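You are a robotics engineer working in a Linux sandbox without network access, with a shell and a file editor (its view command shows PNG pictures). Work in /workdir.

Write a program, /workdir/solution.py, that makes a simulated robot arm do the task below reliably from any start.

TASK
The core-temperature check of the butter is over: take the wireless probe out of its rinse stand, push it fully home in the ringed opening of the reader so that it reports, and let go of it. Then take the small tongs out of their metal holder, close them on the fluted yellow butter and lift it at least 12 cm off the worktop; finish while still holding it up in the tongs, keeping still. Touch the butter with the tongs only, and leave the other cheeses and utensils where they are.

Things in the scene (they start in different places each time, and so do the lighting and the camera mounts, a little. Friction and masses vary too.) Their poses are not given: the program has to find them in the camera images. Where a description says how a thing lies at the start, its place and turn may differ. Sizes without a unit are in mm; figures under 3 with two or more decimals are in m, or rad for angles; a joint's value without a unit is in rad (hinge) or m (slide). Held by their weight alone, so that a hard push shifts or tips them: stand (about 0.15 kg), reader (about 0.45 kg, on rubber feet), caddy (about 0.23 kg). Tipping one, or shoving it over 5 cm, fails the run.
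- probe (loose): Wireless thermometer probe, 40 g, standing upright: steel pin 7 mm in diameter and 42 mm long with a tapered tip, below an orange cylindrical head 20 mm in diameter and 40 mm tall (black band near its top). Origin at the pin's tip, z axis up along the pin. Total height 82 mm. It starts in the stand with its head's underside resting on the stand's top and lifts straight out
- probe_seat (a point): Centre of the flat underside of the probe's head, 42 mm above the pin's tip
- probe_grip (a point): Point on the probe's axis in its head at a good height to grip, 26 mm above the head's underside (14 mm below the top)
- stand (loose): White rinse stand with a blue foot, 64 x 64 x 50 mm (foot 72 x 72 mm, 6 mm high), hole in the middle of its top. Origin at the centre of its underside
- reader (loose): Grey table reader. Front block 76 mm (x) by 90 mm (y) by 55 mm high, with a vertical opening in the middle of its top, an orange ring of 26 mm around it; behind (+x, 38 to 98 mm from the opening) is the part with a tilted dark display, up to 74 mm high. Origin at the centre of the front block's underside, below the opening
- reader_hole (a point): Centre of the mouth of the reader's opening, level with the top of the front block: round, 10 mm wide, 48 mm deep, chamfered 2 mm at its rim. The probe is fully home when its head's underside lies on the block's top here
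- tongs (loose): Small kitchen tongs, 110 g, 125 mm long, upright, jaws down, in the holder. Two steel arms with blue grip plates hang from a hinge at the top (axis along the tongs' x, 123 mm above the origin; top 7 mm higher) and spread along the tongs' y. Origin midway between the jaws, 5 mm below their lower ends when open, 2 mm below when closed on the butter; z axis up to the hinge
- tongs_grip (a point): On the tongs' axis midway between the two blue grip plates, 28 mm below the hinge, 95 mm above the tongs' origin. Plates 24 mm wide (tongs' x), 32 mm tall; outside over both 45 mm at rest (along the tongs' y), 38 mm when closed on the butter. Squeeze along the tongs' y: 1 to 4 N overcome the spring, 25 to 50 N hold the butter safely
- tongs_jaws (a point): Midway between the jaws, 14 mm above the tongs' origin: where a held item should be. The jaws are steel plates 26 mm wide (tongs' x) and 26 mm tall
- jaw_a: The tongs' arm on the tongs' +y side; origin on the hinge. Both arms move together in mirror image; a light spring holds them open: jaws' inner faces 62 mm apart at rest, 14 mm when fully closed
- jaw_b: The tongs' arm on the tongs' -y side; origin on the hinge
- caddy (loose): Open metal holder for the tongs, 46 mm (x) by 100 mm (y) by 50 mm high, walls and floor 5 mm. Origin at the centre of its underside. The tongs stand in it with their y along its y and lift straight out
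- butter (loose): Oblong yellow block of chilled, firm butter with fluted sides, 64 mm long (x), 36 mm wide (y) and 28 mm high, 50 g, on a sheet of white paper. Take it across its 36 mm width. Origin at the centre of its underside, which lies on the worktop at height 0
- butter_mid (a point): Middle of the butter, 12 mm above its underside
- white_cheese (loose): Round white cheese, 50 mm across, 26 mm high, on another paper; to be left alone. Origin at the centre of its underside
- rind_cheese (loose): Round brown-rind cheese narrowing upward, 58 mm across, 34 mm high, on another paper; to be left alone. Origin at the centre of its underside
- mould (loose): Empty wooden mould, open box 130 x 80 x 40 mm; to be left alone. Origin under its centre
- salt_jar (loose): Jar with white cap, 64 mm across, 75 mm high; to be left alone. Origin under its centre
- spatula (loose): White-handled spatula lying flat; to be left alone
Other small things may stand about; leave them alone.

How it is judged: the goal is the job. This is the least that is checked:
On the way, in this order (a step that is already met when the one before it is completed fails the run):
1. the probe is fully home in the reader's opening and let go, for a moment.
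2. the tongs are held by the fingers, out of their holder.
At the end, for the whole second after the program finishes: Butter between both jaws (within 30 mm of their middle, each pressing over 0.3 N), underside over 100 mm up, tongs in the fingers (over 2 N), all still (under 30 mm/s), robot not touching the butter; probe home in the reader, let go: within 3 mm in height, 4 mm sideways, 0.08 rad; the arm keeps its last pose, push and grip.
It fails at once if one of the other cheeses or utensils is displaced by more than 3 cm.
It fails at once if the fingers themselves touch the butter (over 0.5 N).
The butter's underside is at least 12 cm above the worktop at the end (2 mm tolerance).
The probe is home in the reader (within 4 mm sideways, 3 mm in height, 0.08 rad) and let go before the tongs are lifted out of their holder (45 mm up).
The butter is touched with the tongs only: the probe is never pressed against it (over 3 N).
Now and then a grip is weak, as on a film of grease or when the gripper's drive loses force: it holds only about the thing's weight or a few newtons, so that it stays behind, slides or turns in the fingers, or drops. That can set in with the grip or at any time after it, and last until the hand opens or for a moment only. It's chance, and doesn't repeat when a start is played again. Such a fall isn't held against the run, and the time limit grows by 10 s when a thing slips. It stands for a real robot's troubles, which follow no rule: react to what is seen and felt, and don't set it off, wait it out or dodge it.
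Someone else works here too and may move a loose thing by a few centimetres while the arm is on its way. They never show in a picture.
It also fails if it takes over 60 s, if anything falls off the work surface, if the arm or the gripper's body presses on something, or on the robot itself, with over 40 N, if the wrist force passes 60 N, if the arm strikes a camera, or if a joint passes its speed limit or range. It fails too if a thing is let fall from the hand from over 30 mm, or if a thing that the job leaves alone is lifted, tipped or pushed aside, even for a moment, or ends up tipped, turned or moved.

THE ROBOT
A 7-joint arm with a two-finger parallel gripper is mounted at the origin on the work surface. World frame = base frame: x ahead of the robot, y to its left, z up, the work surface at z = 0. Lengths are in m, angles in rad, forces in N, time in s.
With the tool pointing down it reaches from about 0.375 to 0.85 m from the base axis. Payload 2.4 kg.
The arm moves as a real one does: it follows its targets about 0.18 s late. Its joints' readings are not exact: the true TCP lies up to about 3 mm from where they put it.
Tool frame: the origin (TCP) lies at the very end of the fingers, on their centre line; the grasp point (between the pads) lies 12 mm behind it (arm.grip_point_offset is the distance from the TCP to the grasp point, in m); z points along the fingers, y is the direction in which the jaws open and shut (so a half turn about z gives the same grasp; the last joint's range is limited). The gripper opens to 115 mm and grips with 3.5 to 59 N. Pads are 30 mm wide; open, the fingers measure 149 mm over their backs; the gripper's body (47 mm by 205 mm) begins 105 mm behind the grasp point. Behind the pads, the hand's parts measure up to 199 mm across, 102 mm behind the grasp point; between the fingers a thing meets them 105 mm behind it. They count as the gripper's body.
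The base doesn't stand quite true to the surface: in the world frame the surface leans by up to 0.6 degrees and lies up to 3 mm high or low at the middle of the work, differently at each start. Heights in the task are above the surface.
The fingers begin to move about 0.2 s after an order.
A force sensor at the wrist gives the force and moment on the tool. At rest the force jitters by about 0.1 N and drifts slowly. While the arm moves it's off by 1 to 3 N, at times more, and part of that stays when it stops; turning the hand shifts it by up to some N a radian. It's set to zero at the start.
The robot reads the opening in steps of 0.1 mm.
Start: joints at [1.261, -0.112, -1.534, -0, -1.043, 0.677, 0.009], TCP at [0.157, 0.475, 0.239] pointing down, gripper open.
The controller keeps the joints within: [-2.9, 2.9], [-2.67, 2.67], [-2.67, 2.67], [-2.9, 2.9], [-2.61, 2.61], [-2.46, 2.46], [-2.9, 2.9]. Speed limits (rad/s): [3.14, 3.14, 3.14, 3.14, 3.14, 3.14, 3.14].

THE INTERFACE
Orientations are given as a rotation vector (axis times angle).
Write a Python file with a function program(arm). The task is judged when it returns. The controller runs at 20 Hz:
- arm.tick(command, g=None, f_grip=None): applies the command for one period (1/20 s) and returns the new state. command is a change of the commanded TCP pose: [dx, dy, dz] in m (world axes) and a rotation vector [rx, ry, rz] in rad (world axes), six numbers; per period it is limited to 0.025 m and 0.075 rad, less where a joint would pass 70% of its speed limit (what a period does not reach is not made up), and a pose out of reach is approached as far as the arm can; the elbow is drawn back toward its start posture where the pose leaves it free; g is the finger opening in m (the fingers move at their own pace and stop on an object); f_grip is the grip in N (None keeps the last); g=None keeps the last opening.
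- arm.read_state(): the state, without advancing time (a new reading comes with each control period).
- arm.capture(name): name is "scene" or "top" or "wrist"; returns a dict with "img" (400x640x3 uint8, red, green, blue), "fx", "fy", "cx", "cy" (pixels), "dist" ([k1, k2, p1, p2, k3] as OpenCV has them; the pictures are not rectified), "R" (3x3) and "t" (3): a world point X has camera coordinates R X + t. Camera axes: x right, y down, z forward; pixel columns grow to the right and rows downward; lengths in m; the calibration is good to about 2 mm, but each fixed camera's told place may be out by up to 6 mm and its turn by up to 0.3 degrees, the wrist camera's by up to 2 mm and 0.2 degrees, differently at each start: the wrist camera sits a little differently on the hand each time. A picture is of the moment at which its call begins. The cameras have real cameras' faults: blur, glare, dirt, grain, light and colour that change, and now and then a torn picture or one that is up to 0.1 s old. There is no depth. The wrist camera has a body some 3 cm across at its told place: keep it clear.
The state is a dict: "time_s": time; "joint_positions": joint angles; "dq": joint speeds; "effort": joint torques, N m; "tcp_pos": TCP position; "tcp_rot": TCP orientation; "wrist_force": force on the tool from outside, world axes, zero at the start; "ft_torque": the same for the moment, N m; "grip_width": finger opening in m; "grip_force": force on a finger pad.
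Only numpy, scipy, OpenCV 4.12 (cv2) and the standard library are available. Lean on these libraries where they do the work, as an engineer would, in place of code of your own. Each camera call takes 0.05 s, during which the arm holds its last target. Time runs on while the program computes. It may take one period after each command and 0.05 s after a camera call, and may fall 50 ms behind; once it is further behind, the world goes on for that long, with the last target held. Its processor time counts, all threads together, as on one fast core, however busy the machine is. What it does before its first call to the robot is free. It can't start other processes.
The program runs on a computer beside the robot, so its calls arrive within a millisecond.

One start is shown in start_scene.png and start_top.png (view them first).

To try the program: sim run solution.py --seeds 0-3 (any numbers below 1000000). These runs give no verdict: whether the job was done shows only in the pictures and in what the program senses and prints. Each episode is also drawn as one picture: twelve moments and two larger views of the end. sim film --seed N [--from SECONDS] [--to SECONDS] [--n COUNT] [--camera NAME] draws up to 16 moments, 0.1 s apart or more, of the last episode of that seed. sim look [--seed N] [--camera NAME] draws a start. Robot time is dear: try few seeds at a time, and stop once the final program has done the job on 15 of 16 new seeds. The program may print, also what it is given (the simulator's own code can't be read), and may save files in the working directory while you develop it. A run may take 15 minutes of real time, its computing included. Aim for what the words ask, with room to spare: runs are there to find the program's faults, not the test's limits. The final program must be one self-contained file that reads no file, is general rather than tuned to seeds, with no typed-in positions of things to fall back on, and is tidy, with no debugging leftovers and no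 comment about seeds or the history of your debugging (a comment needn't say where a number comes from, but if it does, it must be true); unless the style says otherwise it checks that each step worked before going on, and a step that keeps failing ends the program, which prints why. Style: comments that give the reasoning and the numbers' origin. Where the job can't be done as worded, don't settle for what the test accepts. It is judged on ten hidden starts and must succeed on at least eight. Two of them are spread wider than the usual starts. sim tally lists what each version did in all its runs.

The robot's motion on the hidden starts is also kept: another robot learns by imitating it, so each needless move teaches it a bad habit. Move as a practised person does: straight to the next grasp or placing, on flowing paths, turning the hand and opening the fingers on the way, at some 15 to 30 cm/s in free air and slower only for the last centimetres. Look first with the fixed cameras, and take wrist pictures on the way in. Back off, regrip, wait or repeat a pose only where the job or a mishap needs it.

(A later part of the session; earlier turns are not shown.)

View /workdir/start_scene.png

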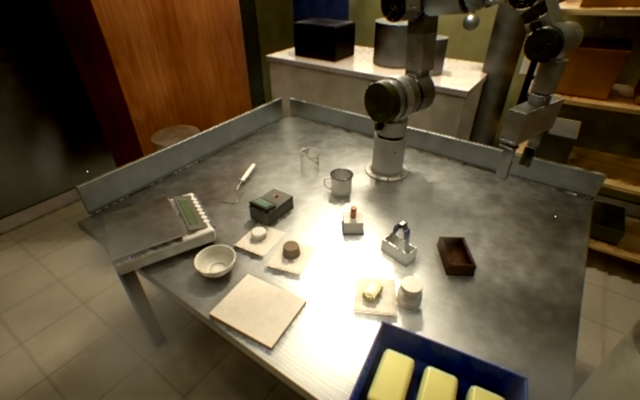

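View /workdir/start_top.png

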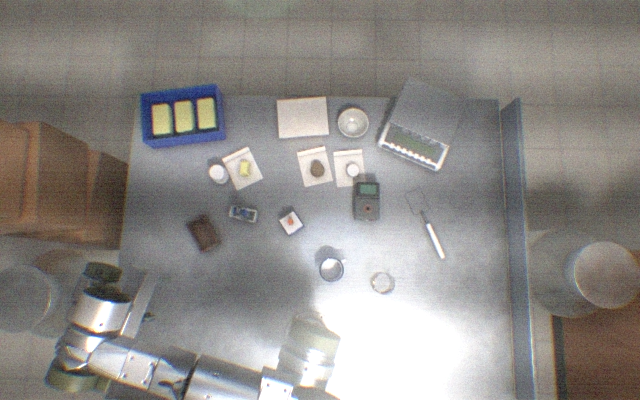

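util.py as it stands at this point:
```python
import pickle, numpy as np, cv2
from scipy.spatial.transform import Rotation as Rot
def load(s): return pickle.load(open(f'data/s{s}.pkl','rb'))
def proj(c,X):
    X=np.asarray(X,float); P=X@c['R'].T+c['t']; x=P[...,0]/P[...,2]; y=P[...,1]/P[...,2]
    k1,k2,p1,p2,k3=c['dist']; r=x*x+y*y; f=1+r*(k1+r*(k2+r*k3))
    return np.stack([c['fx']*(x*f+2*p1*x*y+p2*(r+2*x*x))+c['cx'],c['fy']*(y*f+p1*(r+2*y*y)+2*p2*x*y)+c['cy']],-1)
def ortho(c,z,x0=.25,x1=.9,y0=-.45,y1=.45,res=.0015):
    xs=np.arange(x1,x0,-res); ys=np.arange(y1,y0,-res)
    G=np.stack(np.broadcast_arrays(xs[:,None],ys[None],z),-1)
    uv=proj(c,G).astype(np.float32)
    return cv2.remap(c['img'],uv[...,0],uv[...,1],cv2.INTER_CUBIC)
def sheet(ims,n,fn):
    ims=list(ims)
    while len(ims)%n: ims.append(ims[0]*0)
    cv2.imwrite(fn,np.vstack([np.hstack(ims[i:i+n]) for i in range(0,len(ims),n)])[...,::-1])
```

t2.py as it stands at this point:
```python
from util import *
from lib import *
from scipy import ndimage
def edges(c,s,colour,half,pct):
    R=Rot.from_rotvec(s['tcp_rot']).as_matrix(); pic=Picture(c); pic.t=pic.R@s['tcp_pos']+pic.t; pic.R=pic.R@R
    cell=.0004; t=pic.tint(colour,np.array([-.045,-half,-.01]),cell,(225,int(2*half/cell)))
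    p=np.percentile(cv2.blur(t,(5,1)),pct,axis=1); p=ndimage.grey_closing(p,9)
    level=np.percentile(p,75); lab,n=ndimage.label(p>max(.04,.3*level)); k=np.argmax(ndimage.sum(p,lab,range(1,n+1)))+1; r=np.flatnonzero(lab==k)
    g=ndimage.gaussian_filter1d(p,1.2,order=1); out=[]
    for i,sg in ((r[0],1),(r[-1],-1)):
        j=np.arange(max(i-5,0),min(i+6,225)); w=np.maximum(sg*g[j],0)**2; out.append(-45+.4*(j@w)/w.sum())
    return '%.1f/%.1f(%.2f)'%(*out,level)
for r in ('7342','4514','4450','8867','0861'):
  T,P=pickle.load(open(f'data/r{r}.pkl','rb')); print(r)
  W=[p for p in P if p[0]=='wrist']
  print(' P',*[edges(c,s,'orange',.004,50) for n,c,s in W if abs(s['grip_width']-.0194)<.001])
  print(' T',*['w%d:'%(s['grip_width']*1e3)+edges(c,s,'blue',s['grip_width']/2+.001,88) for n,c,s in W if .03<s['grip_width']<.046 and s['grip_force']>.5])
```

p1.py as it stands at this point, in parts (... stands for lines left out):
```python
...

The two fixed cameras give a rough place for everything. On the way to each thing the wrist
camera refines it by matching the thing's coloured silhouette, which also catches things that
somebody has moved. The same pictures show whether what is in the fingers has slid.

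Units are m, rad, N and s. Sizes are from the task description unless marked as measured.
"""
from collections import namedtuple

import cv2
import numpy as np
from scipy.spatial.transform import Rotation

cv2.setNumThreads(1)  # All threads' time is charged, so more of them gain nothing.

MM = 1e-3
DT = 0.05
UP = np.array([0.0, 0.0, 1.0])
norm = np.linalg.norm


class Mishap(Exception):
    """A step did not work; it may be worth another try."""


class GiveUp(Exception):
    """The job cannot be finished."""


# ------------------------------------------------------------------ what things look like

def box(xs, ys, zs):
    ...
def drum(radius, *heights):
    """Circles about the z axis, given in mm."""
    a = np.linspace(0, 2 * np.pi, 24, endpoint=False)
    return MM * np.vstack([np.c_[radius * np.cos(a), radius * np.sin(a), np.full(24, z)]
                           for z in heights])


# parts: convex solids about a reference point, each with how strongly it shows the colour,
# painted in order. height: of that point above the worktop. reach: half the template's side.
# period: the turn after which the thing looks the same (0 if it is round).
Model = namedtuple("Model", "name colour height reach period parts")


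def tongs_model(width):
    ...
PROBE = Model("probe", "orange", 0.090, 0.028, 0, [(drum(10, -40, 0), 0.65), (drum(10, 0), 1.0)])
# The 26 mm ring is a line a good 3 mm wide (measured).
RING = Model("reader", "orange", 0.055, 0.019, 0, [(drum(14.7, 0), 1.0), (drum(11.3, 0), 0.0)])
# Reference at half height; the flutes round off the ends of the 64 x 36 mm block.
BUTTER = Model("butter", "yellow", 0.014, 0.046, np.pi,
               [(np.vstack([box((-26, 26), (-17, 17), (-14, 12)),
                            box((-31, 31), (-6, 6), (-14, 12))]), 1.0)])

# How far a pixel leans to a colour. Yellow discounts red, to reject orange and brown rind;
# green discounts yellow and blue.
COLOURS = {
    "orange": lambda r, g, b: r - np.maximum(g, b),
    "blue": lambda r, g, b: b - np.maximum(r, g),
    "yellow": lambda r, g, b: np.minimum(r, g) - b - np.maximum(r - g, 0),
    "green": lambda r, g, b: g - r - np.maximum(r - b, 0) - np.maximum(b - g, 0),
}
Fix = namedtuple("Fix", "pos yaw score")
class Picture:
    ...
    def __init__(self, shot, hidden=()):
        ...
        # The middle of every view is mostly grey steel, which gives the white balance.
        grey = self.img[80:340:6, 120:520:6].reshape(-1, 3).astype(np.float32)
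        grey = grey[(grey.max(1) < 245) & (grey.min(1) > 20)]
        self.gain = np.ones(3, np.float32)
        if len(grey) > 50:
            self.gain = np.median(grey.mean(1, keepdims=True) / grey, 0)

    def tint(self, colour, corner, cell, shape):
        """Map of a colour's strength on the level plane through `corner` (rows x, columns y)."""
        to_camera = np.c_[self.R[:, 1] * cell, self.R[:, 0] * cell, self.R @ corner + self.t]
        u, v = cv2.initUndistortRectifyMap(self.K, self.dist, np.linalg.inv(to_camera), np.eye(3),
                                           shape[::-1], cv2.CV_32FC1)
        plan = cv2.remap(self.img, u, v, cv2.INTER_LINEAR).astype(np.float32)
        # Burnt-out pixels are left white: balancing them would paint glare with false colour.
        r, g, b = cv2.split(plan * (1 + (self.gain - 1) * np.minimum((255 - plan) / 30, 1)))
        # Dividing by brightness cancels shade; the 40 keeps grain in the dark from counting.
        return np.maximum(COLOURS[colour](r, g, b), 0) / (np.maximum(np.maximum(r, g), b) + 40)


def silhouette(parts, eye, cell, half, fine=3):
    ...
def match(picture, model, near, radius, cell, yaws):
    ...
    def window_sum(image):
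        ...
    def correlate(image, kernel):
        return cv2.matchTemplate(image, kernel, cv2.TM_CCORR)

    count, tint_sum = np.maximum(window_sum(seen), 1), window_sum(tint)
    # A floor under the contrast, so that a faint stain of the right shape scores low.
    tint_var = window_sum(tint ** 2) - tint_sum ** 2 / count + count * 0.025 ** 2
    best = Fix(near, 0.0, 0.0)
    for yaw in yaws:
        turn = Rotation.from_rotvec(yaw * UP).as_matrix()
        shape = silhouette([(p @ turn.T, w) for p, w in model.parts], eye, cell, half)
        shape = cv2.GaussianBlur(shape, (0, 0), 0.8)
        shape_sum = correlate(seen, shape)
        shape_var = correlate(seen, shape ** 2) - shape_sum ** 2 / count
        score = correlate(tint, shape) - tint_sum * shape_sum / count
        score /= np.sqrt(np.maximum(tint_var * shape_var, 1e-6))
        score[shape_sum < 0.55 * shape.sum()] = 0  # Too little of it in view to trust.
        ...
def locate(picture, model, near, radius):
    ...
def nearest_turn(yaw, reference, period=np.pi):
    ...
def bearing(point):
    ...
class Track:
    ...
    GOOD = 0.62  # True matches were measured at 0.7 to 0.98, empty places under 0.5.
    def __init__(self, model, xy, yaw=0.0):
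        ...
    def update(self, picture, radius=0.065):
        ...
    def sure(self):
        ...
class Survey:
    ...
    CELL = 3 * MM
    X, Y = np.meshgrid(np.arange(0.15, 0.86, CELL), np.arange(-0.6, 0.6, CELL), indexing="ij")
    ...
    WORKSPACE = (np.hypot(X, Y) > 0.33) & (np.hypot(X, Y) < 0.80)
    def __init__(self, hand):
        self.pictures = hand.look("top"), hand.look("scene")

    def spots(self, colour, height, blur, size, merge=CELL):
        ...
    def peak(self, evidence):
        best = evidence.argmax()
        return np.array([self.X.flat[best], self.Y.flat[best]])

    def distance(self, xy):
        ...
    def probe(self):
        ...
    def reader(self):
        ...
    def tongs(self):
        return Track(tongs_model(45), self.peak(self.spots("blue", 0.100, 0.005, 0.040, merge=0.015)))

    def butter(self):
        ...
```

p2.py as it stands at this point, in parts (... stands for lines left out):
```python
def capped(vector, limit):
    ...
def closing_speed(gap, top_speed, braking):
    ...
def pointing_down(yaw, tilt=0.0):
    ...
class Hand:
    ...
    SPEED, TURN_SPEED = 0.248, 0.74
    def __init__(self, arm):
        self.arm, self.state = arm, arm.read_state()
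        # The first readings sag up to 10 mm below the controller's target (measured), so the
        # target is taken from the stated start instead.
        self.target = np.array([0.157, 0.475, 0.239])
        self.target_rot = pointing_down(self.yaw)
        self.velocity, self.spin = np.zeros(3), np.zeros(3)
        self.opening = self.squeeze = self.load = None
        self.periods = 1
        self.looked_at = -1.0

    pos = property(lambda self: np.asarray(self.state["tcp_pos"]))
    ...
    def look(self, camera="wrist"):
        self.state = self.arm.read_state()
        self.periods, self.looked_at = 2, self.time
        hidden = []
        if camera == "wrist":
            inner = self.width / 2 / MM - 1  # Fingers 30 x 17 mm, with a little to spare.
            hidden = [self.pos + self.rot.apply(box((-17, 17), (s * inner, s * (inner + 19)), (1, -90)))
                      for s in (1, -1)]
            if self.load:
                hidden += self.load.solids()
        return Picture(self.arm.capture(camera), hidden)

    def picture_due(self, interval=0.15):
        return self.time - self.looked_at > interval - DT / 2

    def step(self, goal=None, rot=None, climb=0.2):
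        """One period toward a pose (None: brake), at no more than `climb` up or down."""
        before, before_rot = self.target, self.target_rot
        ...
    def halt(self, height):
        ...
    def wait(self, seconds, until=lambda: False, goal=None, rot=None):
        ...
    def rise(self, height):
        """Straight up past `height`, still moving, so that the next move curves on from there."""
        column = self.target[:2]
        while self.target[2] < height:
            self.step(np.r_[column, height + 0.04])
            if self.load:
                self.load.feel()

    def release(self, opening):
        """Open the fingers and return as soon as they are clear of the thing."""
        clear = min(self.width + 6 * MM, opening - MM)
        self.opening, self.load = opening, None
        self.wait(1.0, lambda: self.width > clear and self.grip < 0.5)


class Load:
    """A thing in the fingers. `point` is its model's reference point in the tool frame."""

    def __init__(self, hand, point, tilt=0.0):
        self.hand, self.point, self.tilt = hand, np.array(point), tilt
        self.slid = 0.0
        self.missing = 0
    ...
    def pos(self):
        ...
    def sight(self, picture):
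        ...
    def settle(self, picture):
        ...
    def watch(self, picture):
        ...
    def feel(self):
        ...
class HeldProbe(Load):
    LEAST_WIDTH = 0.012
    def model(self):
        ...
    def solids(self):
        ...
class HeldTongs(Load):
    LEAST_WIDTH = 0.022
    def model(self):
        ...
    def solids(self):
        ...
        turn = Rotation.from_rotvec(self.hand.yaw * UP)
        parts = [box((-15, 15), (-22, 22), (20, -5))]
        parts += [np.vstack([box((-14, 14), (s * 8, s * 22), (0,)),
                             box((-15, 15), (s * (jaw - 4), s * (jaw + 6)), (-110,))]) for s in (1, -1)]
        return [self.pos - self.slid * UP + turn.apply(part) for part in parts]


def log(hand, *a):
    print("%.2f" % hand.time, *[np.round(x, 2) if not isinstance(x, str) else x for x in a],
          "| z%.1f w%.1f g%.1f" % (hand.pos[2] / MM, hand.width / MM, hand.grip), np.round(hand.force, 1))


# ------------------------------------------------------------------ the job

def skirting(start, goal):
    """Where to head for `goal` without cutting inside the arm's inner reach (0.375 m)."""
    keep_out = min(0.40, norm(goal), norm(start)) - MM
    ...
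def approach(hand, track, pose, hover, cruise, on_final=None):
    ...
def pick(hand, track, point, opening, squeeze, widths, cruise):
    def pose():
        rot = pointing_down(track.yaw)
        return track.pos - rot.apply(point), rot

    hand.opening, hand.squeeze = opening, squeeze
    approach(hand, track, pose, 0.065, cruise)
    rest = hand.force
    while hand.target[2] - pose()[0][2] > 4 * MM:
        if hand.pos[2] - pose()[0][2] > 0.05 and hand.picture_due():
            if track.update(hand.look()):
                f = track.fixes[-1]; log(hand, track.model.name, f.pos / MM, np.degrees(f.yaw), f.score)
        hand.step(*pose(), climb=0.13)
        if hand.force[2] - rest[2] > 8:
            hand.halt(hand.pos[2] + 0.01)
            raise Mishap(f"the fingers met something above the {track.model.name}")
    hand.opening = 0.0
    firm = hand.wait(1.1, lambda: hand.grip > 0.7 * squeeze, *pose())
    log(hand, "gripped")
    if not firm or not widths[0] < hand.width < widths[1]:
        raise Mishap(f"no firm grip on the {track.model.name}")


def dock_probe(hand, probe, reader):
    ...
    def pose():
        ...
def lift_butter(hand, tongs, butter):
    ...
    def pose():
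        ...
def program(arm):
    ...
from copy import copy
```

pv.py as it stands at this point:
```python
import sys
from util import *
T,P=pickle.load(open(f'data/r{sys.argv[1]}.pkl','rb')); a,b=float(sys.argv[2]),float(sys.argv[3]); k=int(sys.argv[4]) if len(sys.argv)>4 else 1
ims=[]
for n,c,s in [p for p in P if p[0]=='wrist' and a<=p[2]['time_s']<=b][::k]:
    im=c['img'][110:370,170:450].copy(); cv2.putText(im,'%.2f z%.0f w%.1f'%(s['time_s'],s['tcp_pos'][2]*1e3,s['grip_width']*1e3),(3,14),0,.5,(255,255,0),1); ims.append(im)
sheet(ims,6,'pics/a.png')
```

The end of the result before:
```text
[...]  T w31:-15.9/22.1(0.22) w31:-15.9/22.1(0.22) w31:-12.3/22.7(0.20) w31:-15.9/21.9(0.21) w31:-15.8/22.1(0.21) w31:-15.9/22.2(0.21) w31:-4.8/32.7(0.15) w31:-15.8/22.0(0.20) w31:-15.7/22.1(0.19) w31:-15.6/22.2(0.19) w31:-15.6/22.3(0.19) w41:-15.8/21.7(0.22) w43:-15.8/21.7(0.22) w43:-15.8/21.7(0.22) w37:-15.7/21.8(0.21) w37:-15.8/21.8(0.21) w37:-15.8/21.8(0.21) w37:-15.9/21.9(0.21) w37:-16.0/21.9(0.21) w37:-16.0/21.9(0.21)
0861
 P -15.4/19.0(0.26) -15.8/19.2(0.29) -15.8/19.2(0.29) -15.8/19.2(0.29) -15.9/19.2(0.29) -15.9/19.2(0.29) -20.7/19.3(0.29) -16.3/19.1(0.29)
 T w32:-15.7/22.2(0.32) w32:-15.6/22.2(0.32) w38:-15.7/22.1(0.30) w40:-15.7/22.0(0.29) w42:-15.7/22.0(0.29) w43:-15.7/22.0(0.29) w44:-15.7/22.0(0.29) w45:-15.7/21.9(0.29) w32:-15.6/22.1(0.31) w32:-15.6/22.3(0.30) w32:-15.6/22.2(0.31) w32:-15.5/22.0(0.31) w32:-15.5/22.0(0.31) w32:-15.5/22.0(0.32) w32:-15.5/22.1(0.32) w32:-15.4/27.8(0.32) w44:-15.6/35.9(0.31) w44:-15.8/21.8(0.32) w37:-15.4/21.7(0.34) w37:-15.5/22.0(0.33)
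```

```bash
cd /workdir; python3 - <<'E'
s=open('p1.py').read()
def rep(a,b):
    global s
    assert a in s,a
    s=s.replace(a,b)
rep("from scipy.spatial","from scipy import ndimage\nfrom scipy.optimize import least_squares\nfrom scipy.spatial")
rep("from collections import namedtuple\n","from collections import namedtuple\nfrom copy import copy\n")
a=s.index("# parts: convex"); b=s.index("# How far a pixel")
s=s[:a]+'''# height: of the reference point above the worktop. reach: half the side of its template.
# period: the turn after which it looks the same (0 if round). in_view: the least share of it that
# must be unhidden. parts: convex solids about the reference point, each with how strongly it
# shows the colour, painted in order.
Model = namedtuple("Model", "name colour height reach period in_view parts")


def tongs_parts():
    """Measured in wrist pictures: the plates are 5 mm thick, their sides look paler than their
    tops, and the steel arms mirror some blue between the plates and the hinge."""
    tops = [box((-12, 12), (s * 15.3, s * 20.5), (0,)) for s in (1, -1)]
    lows = [box((-12, 12), (s * 19.3, s * 24.5), (-32,)) for s in (1, -1)]
    arms = [box((-11, 11), (s * 9, s * 16), (0,)) for s in (1, -1)]
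    return ([(np.vstack(plate), 0.75) for plate in zip(tops, lows)] + [(arm, 0.5) for arm in arms]
            + [(top, 1.0) for top in tops] + [(box((-13, 13), (-6.5, 6.5), (8, 18)), 0.0)])


# Reference between the plates' upper edges. Both must show: one alone could be either.
TONGS = Model("tongs", "blue", 0.111, 0.038, np.pi, 0.9, tongs_parts())
# Reference at the top of the head, 40 mm over the 50 mm stand.
PROBE = Model("probe", "orange", 0.090, 0.028, 0, 0.7,
              [(drum(10, -40, 0), 0.7), (drum(10, 0), 1.0)])
# The 26 mm ring is a line a good 3 mm wide (measured).
RING = Model("reader", "orange", 0.055, 0.019, 0, 0.55,
             [(drum(14.7, 0), 1.0), (drum(11.3, 0), 0.0)])
# Reference at half height; the flutes round off the ends of the 64 x 36 mm block.
BUTTER = Model("butter", "yellow", 0.014, 0.046, np.pi, 0.55,
               [(np.vstack([box((-26, 26), (-17, 17), (-14, 12)),
                            box((-31, 31), (-6, 6), (-14, 12))]), 1.0)])

'''+s[b:]
rep("0.55 * shape.sum()] = 0  # Too little of it in view to trust.","model.in_view * shape.sum()] = 0")
rep('''    def tint(self''','''    def in_frame(self, origin, rot):
        """The same picture, calibrated to another frame than the world's."""
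        other = copy(self)
        other.R, other.t = self.R @ rot.as_matrix(), self.R @ origin + self.t
        other.eye = -other.R.T @ other.t
        return other

    def tint(self''')
rep('''hand.look("scene")
''','''hand.look("scene")
        self.searched = []  # Places where the wrist camera found nothing.
''')
rep('''        best = evidence.argmax()''','''        for place in self.searched:
            evidence = evidence * (self.distance(place) > 0.06)
        best = evidence.argmax()''')
rep("Track(tongs_model(45),","Track(TONGS,")
open('p1.py','w').write(s)
s=open('p2.py').read()
s=s[:s.index("class Load:")]
rep('''        self.looked_at = -1.0
''','''        self.looked_at = -1.0
        self.camera_error = np.zeros(3)  # Told minus true place of the wrist camera, tool frame.
''')
a=s.index("        hidden = []"); b=s.index("    def picture_due")
s=s[:a]+'''        shot = self.arm.capture(camera)
        if camera != "wrist":
            return Picture(shot)
        inner = self.width / 2 / MM - 1  # The fingers are 30 x 17 mm; a little is added all round.
        hidden = [self.pos + self.rot.apply(box((-17, 17), (s * inner, s * (inner + 19)), (1, -90)))
                  for s in (1, -1)]
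        if self.load:
            hidden += self.load.solids()
        return Picture({**shot, "t": shot["t"] + shot["R"] @ self.rot.apply(self.camera_error)}, hidden)

'''+s[b:]
a=s.index("    def rise"); b=s.index("    def release")
s=s[:a]+'''    def rise(self, height, check=None):
        """Straight up past `height`, still moving, so that the next move curves on from there."""
        start = self.target
        while self.target[2] < height:
            # A brisk start makes the fingertips swerve by 5 mm (measured), enough to drag a
            # holder along; with a thing in the fingers the climb starts at 0.2 m/s^2.
            gentle = 0.008 + np.sqrt(2 * 0.2 * max(self.target[2] - start[2], 0))
            self.step(np.r_[start[:2], height + 0.05], climb=gentle if self.load else 0.2)
            if check:
                check()

'''+s[b:]
open('p2.py','w').write(s)
s=open('wrap.py').read()
rep("        _pk.dump(","        for p in r.pics: p[1]['img']=cv2.imencode('.jpg',p[1]['img'],[1,96,cv2.IMWRITE_JPEG_SAMPLING_FACTOR,cv2.IMWRITE_JPEG_SAMPLING_FACTOR_444])[1]\n        _pk.dump(")
s+='''
def log(hand, *a):
    print("%.2f" % hand.time, *[np.round(x, 2) if not isinstance(x, str) else x for x in a],
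          "| z%.1f w%.1f g%.1f" % (hand.pos[2] / MM, hand.width / MM, hand.grip), np.round(hand.force, 1))
'''
open('wrap.py','w').write(s)
E
cat >> util.py <<'E'
def run(r):
    T,P=pickle.load(open(f'data/r{r}.pkl','rb'))
    for p in P:
        if p[1]['img'].ndim<3: p[1]['img']=cv2.imdecode(p[1]['img'],1)
    return T,P
E
sed -i "s/T,P=pickle.load(open(f'data\/r{sys.argv\[1\]}.pkl','rb'))/T,P=run(sys.argv[1])/" pv.py tv.py
cat > p3.py <<'E'
# ------------------------------------------------------------------ things in the fingers

class Load:
    """A thing in the fingers, and how it sits there.

    `point` is its reference point in the tool frame, `tilt` the hand's tilt that holds it upright.
    Between the pads it can only slide along x and z and turn about y. All three shift the front
    and rear edges of its coloured part in the wrist picture, which repeat to about 0.2 mm
    (measured).
    """

    def __init__(self, hand, point, tilt=0.0):
        self.hand, self.point, self.tilt = hand, np.array(point, float), tilt
        self.gripped_at = self.depth
        self.edge_bias = None
        self.readings = []

    @property
    def depth(self):
        """How far the fingertips reach down the thing's own axis from its reference point."""
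        return pointing_down(0, self.tilt).apply(self.point)[2]

    @property
    def slid(self):
        return self.gripped_at - self.depth

    def to_world(self, points):
        in_tool = self.point + pointing_down(0, self.tilt).inv().apply(points)
        return self.hand.pos + self.hand.rot.apply(in_tool)

    def hand_pose(self, place, yaw):
        """The hand's pose that holds the thing upright with its reference point at `place`."""
        rot = pointing_down(yaw, self.tilt)
        return place - rot.apply(self.point), rot

    def seen_edges(self, view):
        """Where the two edges appear along x on the tool's plane z = 0, or None."""
        cell, first, half = 0.4 * MM, -0.055, self.strip()
        tint = view.tint(self.MODEL.colour, np.array([first, -half, 0]), cell, (275, int(2 * half / cell)))
        # Closing bridges the probe's black band.
        profile = ndimage.grey_closing(np.percentile(cv2.blur(tint, (5, 1)), 85, axis=1), 11)
        runs, count = ndimage.label(profile > max(0.04, 0.3 * np.percentile(profile, 80)))
        if not count:
            return None
        run = np.flatnonzero(runs == 1 + np.argmax(np.bincount(runs, profile)[1:]))
        slope, rows = ndimage.gaussian_filter1d(profile, 1.2, order=1), np.arange(len(profile))
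        weights = [(np.maximum(sign * slope, 0) ** 2 + 1e-12) * (abs(rows - end) <= 5)
                   for end, sign in ((run[0], 1), (run[-1], -1))]
        return first + cell * np.array([np.average(rows, weights=w) for w in weights])

    def expected_edges(self, eye, change=(0, 0, 0)):
        """The same two edges as they should appear after a `change` in x, z and tilt."""
        corners = (self.point + [change[0], 0, change[1]]
                   + pointing_down(0, self.tilt + change[2]).inv().apply(self.OUTLINE))
        x = eye[0] + (corners[:, 0] - eye[0]) * eye[2] / (eye[2] - corners[:, 2])
        return np.array([x.min(), x.max()])

    def watch(self, picture):
        """Follow the thing's place in the fingers."""
        view = picture.in_frame(self.hand.pos, self.hand.rot)
        edges = self.seen_edges(view)
        if edges is None:
            return
        if self.edge_bias is None:
            # At the grip the thing is where the hand was aimed, so a small difference is only
            # the camera's error (up to 2 mm); a larger one is a torn picture.
            error = edges - self.expected_edges(view.eye)
            self.edge_bias = error if abs(error).max() < 3 * MM else np.zeros(2)
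            log(self.hand, "bias", error / MM)
        edges = edges - self.edge_bias
        expected = self.expected_edges(view.eye)
        if self.front_edge_masked(view, edges[0]):
            edges[0] = edges[1] + expected[0] - expected[1]
        self.readings = self.readings[-1:] + [edges]
        # It takes two pictures running, shifted the same way, to rule out a torn one.
        shifts = np.array(self.readings) - expected
        if len(shifts) < 2 or not np.any((shifts.min(0) > self.NOISE) | (shifts.max(0) < -self.NOISE)):
            return
        # Two edges for three unknowns: take the likeliest fit, gravity making a slide likelier
        # than a shift or a turn. A slide misjudged by 10 mm misplaces the far end by under 2 mm.
        spread = np.array([2.5 * MM, 10 * MM, 0.07])
        fit = least_squares(lambda c: np.r_[(self.expected_edges(view.eye, c * spread) - edges) / (0.3 * MM), c],
                            np.zeros(3))
        dx, dz, turn = fit.x * spread
        self.point, self.tilt = self.point + [dx, 0, dz], self.tilt + turn
        log(self.hand, "MOVED in hand", shifts[-1] / MM, self.point / MM, np.degrees(self.tilt))

    def front_edge_masked(self, view, edge):
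        return False

    def feel(self):
        if self.hand.width < self.LEAST_WIDTH:
            raise Slipped(f"the {self.MODEL.name} slipped from the fingers")


class HeldProbe(Load):
    MODEL, LEAST_WIDTH, NOISE = PROBE, 0.014, 1.0 * MM
    OUTLINE = box((-9.3, 9.3), (0,), (0, -40))  # The head's colour ends 0.7 mm short (measured).
    ring = None  # The reader's track, while the probe is on its way there.

    def strip(self):
        return 4 * MM

    def solids(self):
        return [self.to_world(drum(12.5, 3, -43)), self.to_world(drum(4.5, -40, -83))]

    def front_edge_masked(self, view, edge):
        """Whether the reader's ring, orange too, lies behind that edge."""
        if self.ring is None:
            return False
        ring = self.hand.rot.inv().apply(self.ring.pos - self.hand.pos)
        appears = view.eye[:2] + (ring - view.eye)[:2] * view.eye[2] / (view.eye[2] - ring[2])
        return norm(appears - [edge, 0]) < 0.015


class HeldTongs(Load):
    MODEL, LEAST_WIDTH, NOISE = TONGS, 0.026, 1.8 * MM
    OUTLINE = box((-12, 12), (0,), (0, -32))
    slack = 0

    def strip(self):
        return self.hand.width / 2 + MM

    def solids(self):
        # Half the jaws' gap: shut, on the butter and at rest.
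        jaw = np.interp(self.hand.width / MM, (32, 38, 48), (7, 18, 31))
        arms = [np.vstack([box((-14, 14), (s * 8, s * 20), (0,)),
                           box((-15, 15), (s * (jaw - 3), s * (jaw + 5)), (-110,))]) for s in (1, -1)]
        return [self.to_world(part) for part in arms + [box((-15, 15), (-22, 22), (20, -5))]]

    def feel(self):
        """Held ajar, lost tongs leave the opening as it is, but their spring no longer presses."""
        super().feel()
        self.slack = self.slack + 1 if self.hand.grip < 0.2 else 0
        if self.slack > 5:
            raise Slipped("the tongs slipped from the fingers")


E
cat > p4.py <<'E'
# ------------------------------------------------------------------ skills

def skirting(start, goal):
    """Where to head for `goal` without cutting inside the arm's inner reach of 0.375 m."""
    keep_out = min(0.40, norm(goal), norm(start)) - MM
    way = goal - start
    along = -start @ way / max(way @ way, 1e-9)
    if not 0 < along < 1 or norm(start + along * way) >= keep_out:
        return goal
    side = np.sign(nearest_turn(bearing(goal) - bearing(start), 0, 2 * np.pi))
    tangent = bearing(-start) - side * np.arcsin(keep_out / norm(start))
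    return start + norm(way) * np.array([np.cos(tangent), np.sin(tangent)])


def approach(hand, track, pose, hover, cruise, on_final=None):
    """Fly to `pose()` at `cruise` above it and funnel down, refining `track` on the way.

    Returns, still sinking, at `hover` above the pose. The hand only stops there if the thing
    has not yet been seen well or the hand is not yet in line.
    """
    track.fixes, seen_from, overhead_for = [], np.inf, 0
    deadline = hand.time + 12
    while hand.time < deadline and overhead_for < 30:
        near = norm((pose()[0] - hand.target)[:2]) < 0.16
        if (near or hand.load) and hand.picture_due(0.15 if near else 0.25):
            picture = hand.look()
            if hand.load:
                hand.load.watch(picture)
            if near and track.update(picture, 0.15 if overhead_for > 4 and not track.fixes else 0.065):
                seen_from = norm((pose()[0] - hand.pos)[:2])
        goal, rot = pose()
        away = norm((goal - hand.target)[:2])
        lined_up = away < 3 * MM and (rot * hand.target_rot.inv()).magnitude() < 0.04
        ready = lined_up and track.sure and seen_from < 0.04
        if ready and on_final:
            on_final()
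        if ready and hand.target[2] < goal[2] + hover:
            log(hand, "at", track.model.name, track.pos / MM, np.degrees(track.yaw), [f.score for f in track.fixes], overhead_for)
            return
        height = goal[2] if ready else goal[2] + min(cruise, hover + 1.2 * away)
        hand.step(np.r_[skirting(hand.target[:2], goal[:2]), height], rot,
                  climb=0.2 if height > hand.target[2] else 0.14)
        if hand.load:
            hand.load.feel()
        overhead_for += lined_up and not ready
    raise NotFound(track)


def descend(hand, goal, rot, speed=0.14):
    """Down to `goal`, backing off if something is in the way. Returns just before arriving, so
    that an order to the fingers, which take 0.2 s to respond, costs no pause."""
    free = hand.force[2]
    while hand.target[2] > goal[2] + 4 * MM:
        hand.step(goal, rot, speed)
        if hand.force[2] - free > 6:  # Twice what the moving sensor is usually off by.
            hand.halt(hand.pos[2] + 0.005)
            raise Mishap("something is in the way")


def close_on(hand, goal, rot, squeeze, widths):
    """Close the fingers while settling on a pose; whether they hold firmly at the right width."""
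    hand.opening, hand.squeeze = 0.0, squeeze
    firm = hand.wait(1.0, lambda: hand.grip > 0.7 * squeeze, goal, rot)
    log(hand, "closed")
    return firm and widths[0] < hand.width < widths[1]


def press_down(hand, goal, rot, speed, beyond):
    """Feel the way down to `goal` and up to `beyond` past it, at `speed(height above goal)`.

    Gives way to sideways force. Returns the height above `goal` of the first contact, or None.
    """
    free, aside = hand.force, np.zeros(3)
    while hand.target[2] > goal[2] - beyond:
        hand.step(goal + aside - (beyond + 0.01) * UP, rot, speed(hand.target[2] - goal[2]))
        if hand.load:
            hand.load.feel()
        push = hand.force - free
        if push[2] > 4.5:
            return hand.pos[2] - goal[2]
        # Beyond the sensor's 2 N of doubt; slowly, as the stiff arm answers four periods late.
        aside[:2] += 0.08 * MM * (push[:2] - capped(push[:2], 2.0))
        free = free + 0.2 * capped(push, 0.5)  # Follows the sensor's drift, but not a contact.
    return None


# ------------------------------------------------------------------ the job

class Job:
    """What is known about the scene, and the steps of the job."""

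    # Reference points in the tool frame. Fingertips 11 mm above the probe head's underside leave
    # room for the height errors and much of the head to slide on; on the tongs the pads' grasp
    # point is at the middle of the plates.
    PROBE_GRIP = np.array([0, 0, -0.029])
    TONGS_GRIP = np.array([0, 0, -0.028])
    PROBE_SQUEEZE = 22  # Ample for 40 g, yet it slides before a knock nears the 60 N limit.
    TONGS_SQUEEZE = 38  # The middle of the 25 to 50 N that hold the butter safely.

    def __init__(self, arm):
        self.hand = Hand(arm)
        self.survey = Survey(self.hand)
        self.probe, self.reader = self.survey.probe(), self.survey.reader()
        self.tongs, self.butter = self.survey.tongs(), self.survey.butter()
        self.misses = 0

    def run(self):
        self.persist(self.dock_probe)
        self.persist(self.lift_butter)

    def persist(self, step, tries=5):
        for _ in range(tries):
            try:
                return step()
            except Mishap as mishap:
                reason = str(mishap)
                print(f"{self.hand.time:.1f} s: {reason}")
                self.recover(mishap)
        raise GiveUp(f"{step.__name__} failed {tries} times, last because {reason}")

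    def recover(self, mishap):
        hand = self.hand
        if isinstance(mishap, NotFound):
            self.survey.searched.append(mishap.track.pos)
            name = mishap.track.model.name
            setattr(self, name, getattr(self.survey, name)())
        if isinstance(mishap, Slipped) or not hand.load:
            hand.wait(0.3)
            log(hand, "RECOVER")
            hand.look()
            hand.release(0.07)
        hand.rise(0.14)

    def pick(self, track, grip, opening, squeeze, widths, cruise):
        hand = self.hand

        def pose():
            rot = pointing_down(track.yaw)
            return track.pos - rot.apply(grip), rot

        hand.opening = opening
        approach(hand, track, pose, 0.06, cruise)
        descend(hand, *pose())
        if not close_on(hand, *pose(), squeeze, widths):
            raise Mishap(f"no firm grip on the {track.model.name}")

    def take_probe(self):
        hand = self.hand
        self.probe.yaw = self.reader.yaw
        self.pick(self.probe, self.PROBE_GRIP, 0.046, self.PROBE_SQUEEZE, (0.017, 0.023), 0.135)
        picture = hand.look()
        hand.load = HeldProbe(hand, self.PROBE_GRIP)
        hand.load.watch(picture)
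        picture.hidden = ()
        top = hand.load.to_world(np.zeros(3))
        fix = match(picture, PROBE, top, 4 * MM, 0.3 * MM, [0])
        aside = hand.rot.inv().apply(fix.pos - top)[1]
        log(hand, "camera", aside / MM, fix.score)
        if fix.score > 0.8 and abs(hand.camera_error[1] + aside) < 3 * MM:
            hand.camera_error[1] += aside
        hand.rise(hand.target[2] + 0.052, hand.load.feel)

    def dock_probe(self):
        hand, reader = self.hand, self.reader
        if not hand.load:
            self.take_probe()
        probe = hand.load
        probe.ring = reader
        nudge = MM * np.array([(0, 0, 0), (0, 0, 0), (2.5, 0, 0), (-2.5, 0, 0)][self.misses % 4])

        def pose():
            return probe.hand_pose(reader.pos + 0.040 * UP + nudge, reader.yaw)

        approach(hand, reader, pose, 0.068, 0.11)
        goal, rot = pose()
        above = press_down(hand, goal, rot, beyond=0.025, speed=lambda left: np.interp(
            left, (0.002, 0.012, 0.045, 0.068), (0.02, 0.055, 0.055, 0.12)))
        log(hand, "contact", (above or 0) / MM)
        if above is None or above > 0.018:
            hand.halt(hand.pos[2] + 2 * MM)
            self.misses += 1
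            raise Mishap("the probe did not go into the opening")
        hand.halt(hand.pos[2] - 1.5 * MM)
        hand.opening = 0.07
        hand.wait(0.05)
        hand.halt(hand.pos[2])
        log(hand, "pressed", (hand.pos - goal) / MM)
        hand.release(0.07)
        fix = locate(hand.look(), PROBE, reader.pos + 0.04 * UP, 0.03)
        log(hand, "home", (fix.pos - reader.pos) / MM, fix.score)
        hand.rise(0.10)

    def take_tongs(self):
        hand = self.hand
        self.pick(self.tongs, self.TONGS_GRIP, 0.07, self.TONGS_SQUEEZE, (0.029, 0.0405), 0.11)
        picture = hand.look()
        hand.load = HeldTongs(hand, self.TONGS_GRIP)
        hand.load.watch(picture)
        hand.rise(hand.target[2] + 0.06, hand.load.feel)

    def lift_butter(self):
        hand, butter = self.hand, self.butter
        if not hand.load:
            self.take_tongs()
        tongs = hand.load
        butter.yaw = hand.yaw

        def pose():
            return tongs.hand_pose(butter.pos + 0.099 * UP, butter.yaw)

        def spread_jaws():
            hand.opening = 0.038 + 0.005 * min(tongs.depth + 0.012, 0.044) / 0.040

        approach(hand, butter, pose, 0.045, 0.115, spread_jaws)
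        hand.wait(0.6, lambda: hand.width > hand.opening - 1.5 * MM)
        descend(hand, *pose(), speed=0.1)
        if not close_on(hand, *pose(), self.TONGS_SQUEEZE, (0.0345, 0.0405)):
            raise Mishap("no hold on the butter")
        top = hand.target + 0.155 * UP
        while hand.pos[2] < top[2] - 0.003:
            if hand.picture_due(0.2):
                tongs.watch(hand.look())
            hand.step(top)
            tongs.feel()
        picture = hand.look()
        fix = locate(picture, BUTTER, tongs.to_world(-0.099 * UP), 0.03)
        log(hand, "up", (fix.pos - tongs.to_world(-0.099 * UP)) / MM, fix.score)


def program(arm):
    try:
        Job(arm).run()
    except GiveUp as reason:
        print(f"Stopped: {reason}")
E
python3 - <<'E'
s=open('/workdir/p1.py').read()
s=s.replace('''class GiveUp''','''class Slipped(Mishap):
    """What was in the fingers has left its grip."""


class NotFound(Mishap):
    """A thing is not where it was thought to be."""

    def __init__(self, track):
        super().__init__(f"the wrist camera does not find the {track.model.name}")
        self.track = track


class GiveUp''')
open('/workdir/p1.py','w').write(s)
E
cat p1.py p2.py p3.py p4.py wrap.py > dev.py; sim run dev.py --seeds 4-11 > o.txt; grep -v drawn o.txt; sim tally | tail -2
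```

```text
seed 4: ran (18.22 s, 0.07 s of it while the program computed)
  peaks (forces smoothed over 0.04 s; joint_speed as a share of its limit): {'wrist_N': 13.01, 'joint_speed': 0.36}
  printed:
    3.05 at probe [612.9   57.45  90.  ] 0.0 [0.93 0.93 0.93] 0 | z146.0 w46.0 g0.0 [ 1.4  0.9 -0.8]
    4.00 closed | z61.5 w19.4 g22.0 [-0.2  1.1  0.7]
    4.00 bias [0.25 0.  ] | z61.5 w19.4 g22.0 [-0.2  1.1  0.7]
    4.00 camera 0.6 0.9 | z61.5 w19.4 g22.0 [-0.2  1.1  0.7]
    6.50 at reader [ 413.1 -183.6   55. ] 0.0 [0.87 0.87 0.92] 0 | z152.9 w19.4 g22.0 [-0.8  0.8 -2.1]
    7.70 contact 2.32 | z68.3 w19.4 g22.0 [ 0.9  1.6 11.7]
    7.85 pressed [ 0.24 -0.31  2.29] | z68.3 w19.4 g22.0 [-1.1  2.8 12.8]
    8.05 home [ 0.  -0.9 40. ] 0.81 | z66.1 w27.1 g0.0 [-1.5  1.2 -1.5]
    10.30 at tongs [480.8 185.6 111. ] -8.0 [0.87 0.87 0.85] 0 | z171.3 w70.0 g0.0 [-0.1  1.2  0. ]
    11.30 closed | z83.7 w32.3 g34.6 [ 0.7  1.  -0.9]
    11.30 bias [ 0.27 -0.09] | z83.7 w32.3 g34.6 [ 0.7  1.  -0.9]
    14.55 at butter [ 597.2 -233.4   14. ] 34.0 [0.93 0.93 0.93] 0 | z139.0 w31.7 g37.3 [-0.4  0.6 -1.9]
    15.60 closed | z85.4 w37.6 g38.0 [-0.7  0.6 -0.1]
    16.80 up [-0.6 -1.   0. ] 0.95 | z237.0 w37.6 g38.0 [-0.3  0.3 -1.5]
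    data/r9082.pkl
seed 5: ran (17.57 s, 0.07 s of it while the program computed)
  peaks (forces smoothed over 0.04 s; joint_speed as a share of its limit): {'wrist_N': 11.54, 'joint_speed': 0.23}
  printed:
    2.75 at probe [426.9   17.25  90.  ] -9.09 [0.93 0.93 0.93] 0 | z139.6 w46.0 g0.0 [-0.4 -0.6 -0.6]
    3.70 closed | z61.2 w19.4 g22.0 [ 0.9 -0.5  0.1]
    3.70 bias [-0.05 -0.28] | z61.2 w19.4 g22.0 [ 0.9 -0.5  0.1]
    3.70 camera -0.15 0.89 | z61.2 w19.4 g22.0 [ 0.9 -0.5  0.1]
    5.10 MOVED in hand [-0.07 -1.81] [ -0.04   0.   -25.79] 1.5 | z175.3 w19.4 g22.0 [ 0.2  2.9 -1. ]
    6.10 at reader [ 483.75 -258.3    55.  ] -9.09 [0.88 0.89 0.89] 0 | z152.4 w19.4 g22.0 [ 2.  -1.5 -0.2]
    7.40 contact -0.45 | z68.8 w19.4 g22.0 [-0.2 -0.2  5.3]
    7.55 pressed [ 0.4  -0.65 -0.53] | z68.7 w19.4 g22.0 [-1.6  0.3 11.3]
    7.75 home [ 1.8 -1.5 40. ] 0.84 | z66.6 w27.1 g0.0 [-0.1  0.2 -1.7]
    10.40 at tongs [524.5 192.5 111. ] 19.0 [0.86 0.87 0.87] 0 | z157.6 w70.0 g0.0 [ 0.8  0.4 -0.8]
    11.35 closed | z83.6 w32.3 g36.5 [ 1.4  0.1 -0.8]
    11.35 bias [0.57 0.27] | z83.6 w32.3 g36.5 [ 1.4  0.1 -0.8]
    14.05 at butter [ 681.6 -107.9   14. ] -4.0 [0.94 0.93 0.93] 0 | z152.8 w31.9 g37.8 [ 2.4 -1.1 -1.4]
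    14.85 closed | z85.5 w37.6 g37.9 [ 0.5 -0.3 -1.9]
    16.15 up [-1.   1.2  0. ] 0.96 | z237.9 w37.6 g37.9 [ 0.6 -0.9 -2. ]
    data/r4514.pkl
seed 6: ran (18.73 s, 0.08 s of it while the program computed)
  peaks (forces smoothed over 0.04 s; joint_speed as a share of its limit): {'wrist_N': 15.87, 'joint_speed': 0.24}
  printed:
    3.00 at probe [501.6 -16.8  90. ] 11.77 [0.91 0.89 0.86] 0 | z146.8 w46.0 g0.0 [ 1.8 -1.7 -0.6]
    3.95 closed | z61.4 w19.4 g22.0 [ 0.2 -0.9  0.3]
    3.95 bias [0.69 1.07] | z61.4 w19.4 g22.0 [ 0.2 -0.9  0.3]
    3.95 camera -0.53 0.83 | z61.4 w19.4 g22.0 [ 0.2 -0.9  0.3]
    6.15 at reader [ 535.5 -250.8   55. ] 11.77 [0.88 0.86 0.86] 0 | z149.9 w19.4 g22.0 [ 1.7 -1.7 -0.2]
    7.50 contact 0.02 | z66.0 w19.4 g22.0 [-1.8 -0.3 10.2]
    7.65 pressed [ 0.27 -0.59 -0.04] | z66.0 w19.4 g22.0 [-2.8  0.4 15.7]
    7.85 home [-0.3 -0.9 40. ] 0.86 | z63.0 w27.1 g0.0 [-0.5 -0.5 -1.6]
    11.00 at tongs [514.9 331.2 111. ] 17.0 [0.79 0.83 0.84] 0 | z165.9 w70.0 g0.0 [ 1.8 -0.1  0.9]
    12.00 closed | z83.7 w32.3 g33.0 [ 0.7 -0.5 -0.4]
    12.00 bias [0.79 0.54] | z83.7 w32.3 g33.0 [ 0.7 -0.5 -0.4]
    15.20 at butter [ 573.7 -139.6   14. ] 15.0 [0.91 0.9  0.81] 0 | z155.2 w31.6 g37.5 [ 1.8 -0.8 -2.5]
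    16.10 closed | z85.5 w37.6 g38.0 [-0.4 -0.5 -1.5]
    16.30 MOVED in hand [ 4.87 -0.1 ] [  1.9   0.  -22.7] 9.25 | z85.5 w37.6 g38.0 [ 0.2 -1.  -1.4]
    16.70 MOVED in hand [-3.48 -0.2 ] [  0.33   0.   -26.26] 3.23 | z153.5 w37.6 g38.0 [ 0.6 -1.2 -3. ]
    17.30 up [1.4 3.  0. ] 0.84 | z237.0 w37.6 g38.0 [ 0.1 -0.7 -1.4]
    data/r2747.pkl
seed 7: ran (18.05 s, 0.05 s of it while the program computed)
  peaks (forces smoothed over 0.04 s; joint_speed as a share of its limit): {'wrist_N': 10.72, 'joint_speed': 0.22}
  printed:
    3.30 at probe [518.85 -91.8   90.  ] -9.46 [0.94 0.94 0.94] 0 | z147.1 w46.0 g0.0 [ 1.3 -2.3  0.2]
    4.25 closed | z61.4 w19.4 g22.0 [-0.6 -1.1  0.2]
    4.25 bias [0.43 0.93] | z61.4 w19.4 g22.0 [-0.6 -1.1  0.2]
    4.25 camera 0.89 0.94 | z61.4 w19.4 g22.0 [-0.6 -1.1  0.2]
    6.15 at reader [ 551.1 -245.1   55. ] -9.46 [0.88 0.89 0.92] 0 | z148.9 w19.4 g22.0 [ 1.3 -1.4 -0.2]
    7.45 contact -0.35 | z65.7 w19.4 g22.0 [-1.3  0.   3.8]
    7.60 pressed [ 0.39 -0.43 -0.44] | z65.6 w19.4 g22.0 [-2.3  0.3 10.7]
    7.80 home [ 0.6 -0.9 40. ] 0.85 | z63.4 w27.1 g0.0 [-0.7 -0.7 -1.2]
    10.95 at tongs [387.4 302.6 111. ] 4.0 [0.86 0.91 0.92] 0 | z159.8 w70.0 g0.0 [ 0.1 -0.6 -2. ]
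    11.90 closed | z83.6 w32.3 g33.1 [ 0.3  0.  -0.1]
    11.90 bias [0.   0.83] | z83.6 w32.3 g33.1 [ 0.3  0.  -0.1]
    14.50 at butter [584.  132.6  14. ] -34.0 [0.93 0.93 0.93] 0 | z139.0 w31.5 g37.6 [-0.6 -1.  -2.1]
    15.45 closed | z85.3 w37.6 g38.0 [-0.6 -0.8 -2. ]
    16.65 up [0.4 2.  0. ] 0.96 | z237.0 w37.6 g38.0 [-0.4 -0.9 -1.5]
    data/r9371.pkl
seed 8: ran (17.62 s, 0.07 s of it while the program computed)
  peaks (forces smoothed over 0.04 s; joint_speed as a share of its limit): {'wrist_N': 12.94, 'joint_speed': 0.21}; upsets: ['reader was moved 16 mm at 5.9 s']
  printed:
    3.25 at probe [ 450.45 -102.9    90.  ] -2.39 [0.92 0.93 0.93] 1 | z145.8 w46.0 g0.0 [ 0.3  1.2 -1.2]
    4.20 closed | z61.3 w19.4 g22.0 [-0.8  1.7  1.1]
    4.20 bias [0.16 0.26] | z61.3 w19.4 g22.0 [-0.8  1.7  1.1]
    4.20 camera 0.91 0.93 | z61.3 w19.4 g22.0 [-0.8  1.7  1.1]
    6.55 at reader [ 378.6 -299.1   55. ] -2.39 [0.91 0.93 0.93] 0 | z146.6 w19.4 g22.0 [-0.1  1.7  0.6]
    7.85 contact 1.07 | z67.1 w19.4 g22.0 [-1.4  2.8  5.9]
    8.00 pressed [ 0.23 -0.72  1.  ] | z67.0 w19.4 g22.0 [-2.5  2.9 12.8]
    8.20 home [ 0.  -0.3 40. ] 0.86 | z65.0 w27.1 g0.0 [-1.6  2.2 -0.7]
    11.25 at tongs [543.2 245.4 111. ] -4.0 [0.89 0.88 0.87] 0 | z168.5 w70.0 g0.0 [1.  3.2 0.3]
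    12.25 closed | z83.7 w32.3 g37.5 [ 0.4  1.8 -0.4]
    12.25 bias [ 0.41 -0.69] | z83.7 w32.3 g37.5 [ 0.4  1.8 -0.4]
    14.05 at butter [658.9 197.   14. ] -6.0 [0.93 0.93 0.93] 0 | z158.7 w32.1 g37.4 [ 0.4  2.4 -1.4]
    14.90 closed | z85.5 w37.6 g38.0 [-1.   1.9 -1.5]
    16.20 up [-0.6  2.4  0. ] 0.94 | z237.8 w37.6 g38.0 [-0.4  1.7 -1.9]
    data/r4802.pkl
seed 9: ran (17.55 s)
  peaks (forces smoothed over 0.04 s; joint_speed as a share of its limit): {'wrist_N': 26.29, 'joint_speed': 0.38}; upsets: ['reader was moved 22 mm at 5.8 s']
  printed:
    3.15 at probe [525.75 -35.1   90.  ] -16.93 [0.93 0.92 0.92] 1 | z146.3 w46.0 g0.0 [-0.1 -0.9 -0.9]
    4.10 closed | z61.4 w19.4 g22.0 [-1.  -0.7 -0. ]
    4.10 bias [0.41 0.38] | z61.4 w19.4 g22.0 [-1.  -0.7 -0. ]
    4.10 camera -0.66 0.88 | z61.4 w19.4 g22.0 [-1.  -0.7 -0. ]
    5.70 MOVED in hand [ -0.94 -13.36] [-1.02  0.   -6.35] 11.51 | z180.9 w19.4 g22.0 [ 0.7  1.7 -0.9]
    6.00 MOVED in hand [0.25 2.2 ] [ -0.88   0.   -10.26] 9.72 | z190.5 w19.4 g22.0 [2.  0.5 0.5]
    6.30 MOVED in hand [10.09 10.09] [  1.6    0.   -23.47] 15.64 | z185.2 w19.4 g22.0 [-2.5 -1.  -0.6]
    8.7 s: the wrist camera does not find the reader
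    8.85 MOVED in hand [-9.48  0.17] [ -0.93   0.   -30.18] 1.49 | z140.4 w19.4 g22.0 [-1.7 -1.8 -0.9]
    11.35 at reader [ 347.7 -219.3   55. ] -66.04 [0.89 0.88 0.9 ] 6 | z151.5 w19.4 g22.0 [-2.3 -0.8 -2.2]
    11.75 contact 44.74 | z109.5 w19.4 g22.0 [-4.   0.7 15.4]
    11.8 s: the probe did not go into the opening
    12.55 at reader [ 348.3 -219.9   55. ] -66.04 [0.65 0.92] 2 | z137.5 w19.4 g21.9 [-1.5 -0.9 -0.1]
    12.95 contact 44.04 | z108.8 w19.6 g22.0 [-3.5  0.7 17.2]
    13.0 s: the probe did not go into the opening
    13.85 at reader [ 348.3 -219.    55. ] -66.04 [0.78 0.92 0.92] 2 | z144.1 w19.6 g21.8 [-1.  -1.2 -0.4]
    14.25 contact 43.51 | z108.3 w19.6 g21.9 [-3.4  0.1 14.9]
    14.3 s: the probe did not go into the opening
    15.25 at reader [ 345.  -218.1   55. ] -66.04 [0.86 0.92] 1 | z142.4 w19.6 g21.9 [-1.5 -0.7 -0.1]
    15.65 contact 42.9 | z107.7 w19.6 g22.0 [-3.9 -1.  14.6]
    15.7 s: the probe did not go into the opening
    Stopped: dock_probe failed 5 times, last because the probe did not go into the opening
    data/r5221.pkl
seed 10: ran (18.38 s, 0.08 s of it while the program computed)
  peaks (forces smoothed over 0.04 s; joint_speed as a share of its limit): {'wrist_N': 11.7, 'joint_speed': 0.26}
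  printed:
    3.05 at probe [579.3   29.55  90.  ] -4.57 [0.94 0.93 0.93] 0 | z147.0 w46.0 g0.0 [ 2.1  0.4 -0.3]
    4.00 closed | z61.5 w19.4 g22.0 [0.4 0.3 0.1]
    4.00 bias [ 0.14 -0.11] | z61.5 w19.4 g22.0 [0.4 0.3 0.1]
    4.00 camera 1.54 0.93 | z61.5 w19.4 g22.0 [0.4 0.3 0.1]
    6.65 at reader [ 378.6 -241.2   55. ] -4.57 [0.88 0.9  0.88] 1 | z150.0 w19.4 g22.0 [ 1.4 -0.7 -1.6]
    7.85 contact 1.05 | z67.1 w19.4 g22.0 [0.1 0.1 6.8]
    8.00 pressed [ 0.2  -0.64  0.97] | z67.0 w19.4 g22.0 [-1.7  1.1 11.3]
    8.20 home [ 0.6 -0.9 40. ] 0.82 | z65.3 w27.1 g0.0 [-1.   1.2 -1. ]
    10.95 at tongs [542. 206. 111.] 25.0 [0.87 0.87 0.87] 0 | z159.6 w70.0 g0.0 [ 2.4  1.7 -0.5]
    11.90 closed | z83.6 w32.3 g33.8 [ 0.6  0.3 -0.9]
    11.90 bias [1.05 0.39] | z83.6 w32.3 g33.8 [ 0.6  0.3 -0.9]
    14.65 at butter [669.8  84.   14. ] -38.0 [0.93 0.93 0.93] 0 | z136.2 w31.7 g37.4 [ 0.5  0.4 -1.5]
    15.65 closed | z85.2 w37.6 g38.0 [ 0.8  0.1 -2. ]
    16.95 up [0.4 2.  0. ] 0.95 | z237.9 w37.6 g38.0 [ 0.8 -0.1 -2.2]
    data/r0105.pkl
seed 11: ran (17.7 s, 0.05 s of it while the program computed)
  peaks (forces smoothed over 0.04 s; joint_speed as a share of its limit): {'wrist_N': 14.23, 'joint_speed': 0.2}
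  printed:
    3.15 at probe [517.5  -48.45  90.  ] 2.29 [0.91 0.92 0.92] 0 | z146.9 w46.0 g0.0 [ 1.1 -0.2  0.3]
    4.10 closed | z61.4 w19.4 g22.0 [-0.6  0.1  1. ]
    4.10 bias [-0.39 -1.19] | z61.4 w19.4 g22.0 [-0.6  0.1  1. ]
    4.10 camera -0.05 0.92 | z61.4 w19.4 g22.0 [-0.6  0.1  1. ]
    6.50 at reader [ 535.5 -326.7   55. ] 2.29 [0.86 0.87 0.91] 0 | z148.7 w19.4 g22.0 [ 0.  -0.6 -0.6]
    7.75 contact 1.72 | z67.7 w19.4 g22.0 [-2.2  1.2  9.3]
    7.90 pressed [ 0.32 -0.68  1.65] | z67.7 w19.4 g22.0 [-3.2  1.9 14. ]
    8.10 home [ 1.2 -1.2 40. ] 0.86 | z64.8 w27.1 g0.0 [-1.2  0.5 -1.7]
    10.65 at tongs [526.5 123.  111. ] 17.0 [0.91 0.9  0.89] 0 | z171.3 w70.0 g0.0 [-1.6  0.8  0. ]
    11.65 closed | z83.6 w32.5 g38.8 [ 0.3 -0.1 -0.3]
    11.65 bias [ 0.74 -1.11] | z83.6 w32.5 g38.8 [ 0.3 -0.1 -0.3]
    14.10 at butter [ 521.  -165.4   14. ] -15.0 [0.89 0.89 0.89] 0 | z161.1 w32.4 g37.7 [-0.8 -0.3 -1.9]
    15.10 closed | z85.5 w37.6 g38.0 [-0.9  0.8 -0.7]
    16.30 up [-1.6  0.   0. ] 0.91 | z237.0 w37.6 g38.0 [-0.4  0.  -1.6]
    data/r2753.pkl
8 run
version 5, dev.py: 8 runs, on seeds 4-11; peak wrist force 26 N, highest fall 0 mm, largest shift of a thing to be left alone 3 mm
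The program as it stands hasn't run.
```

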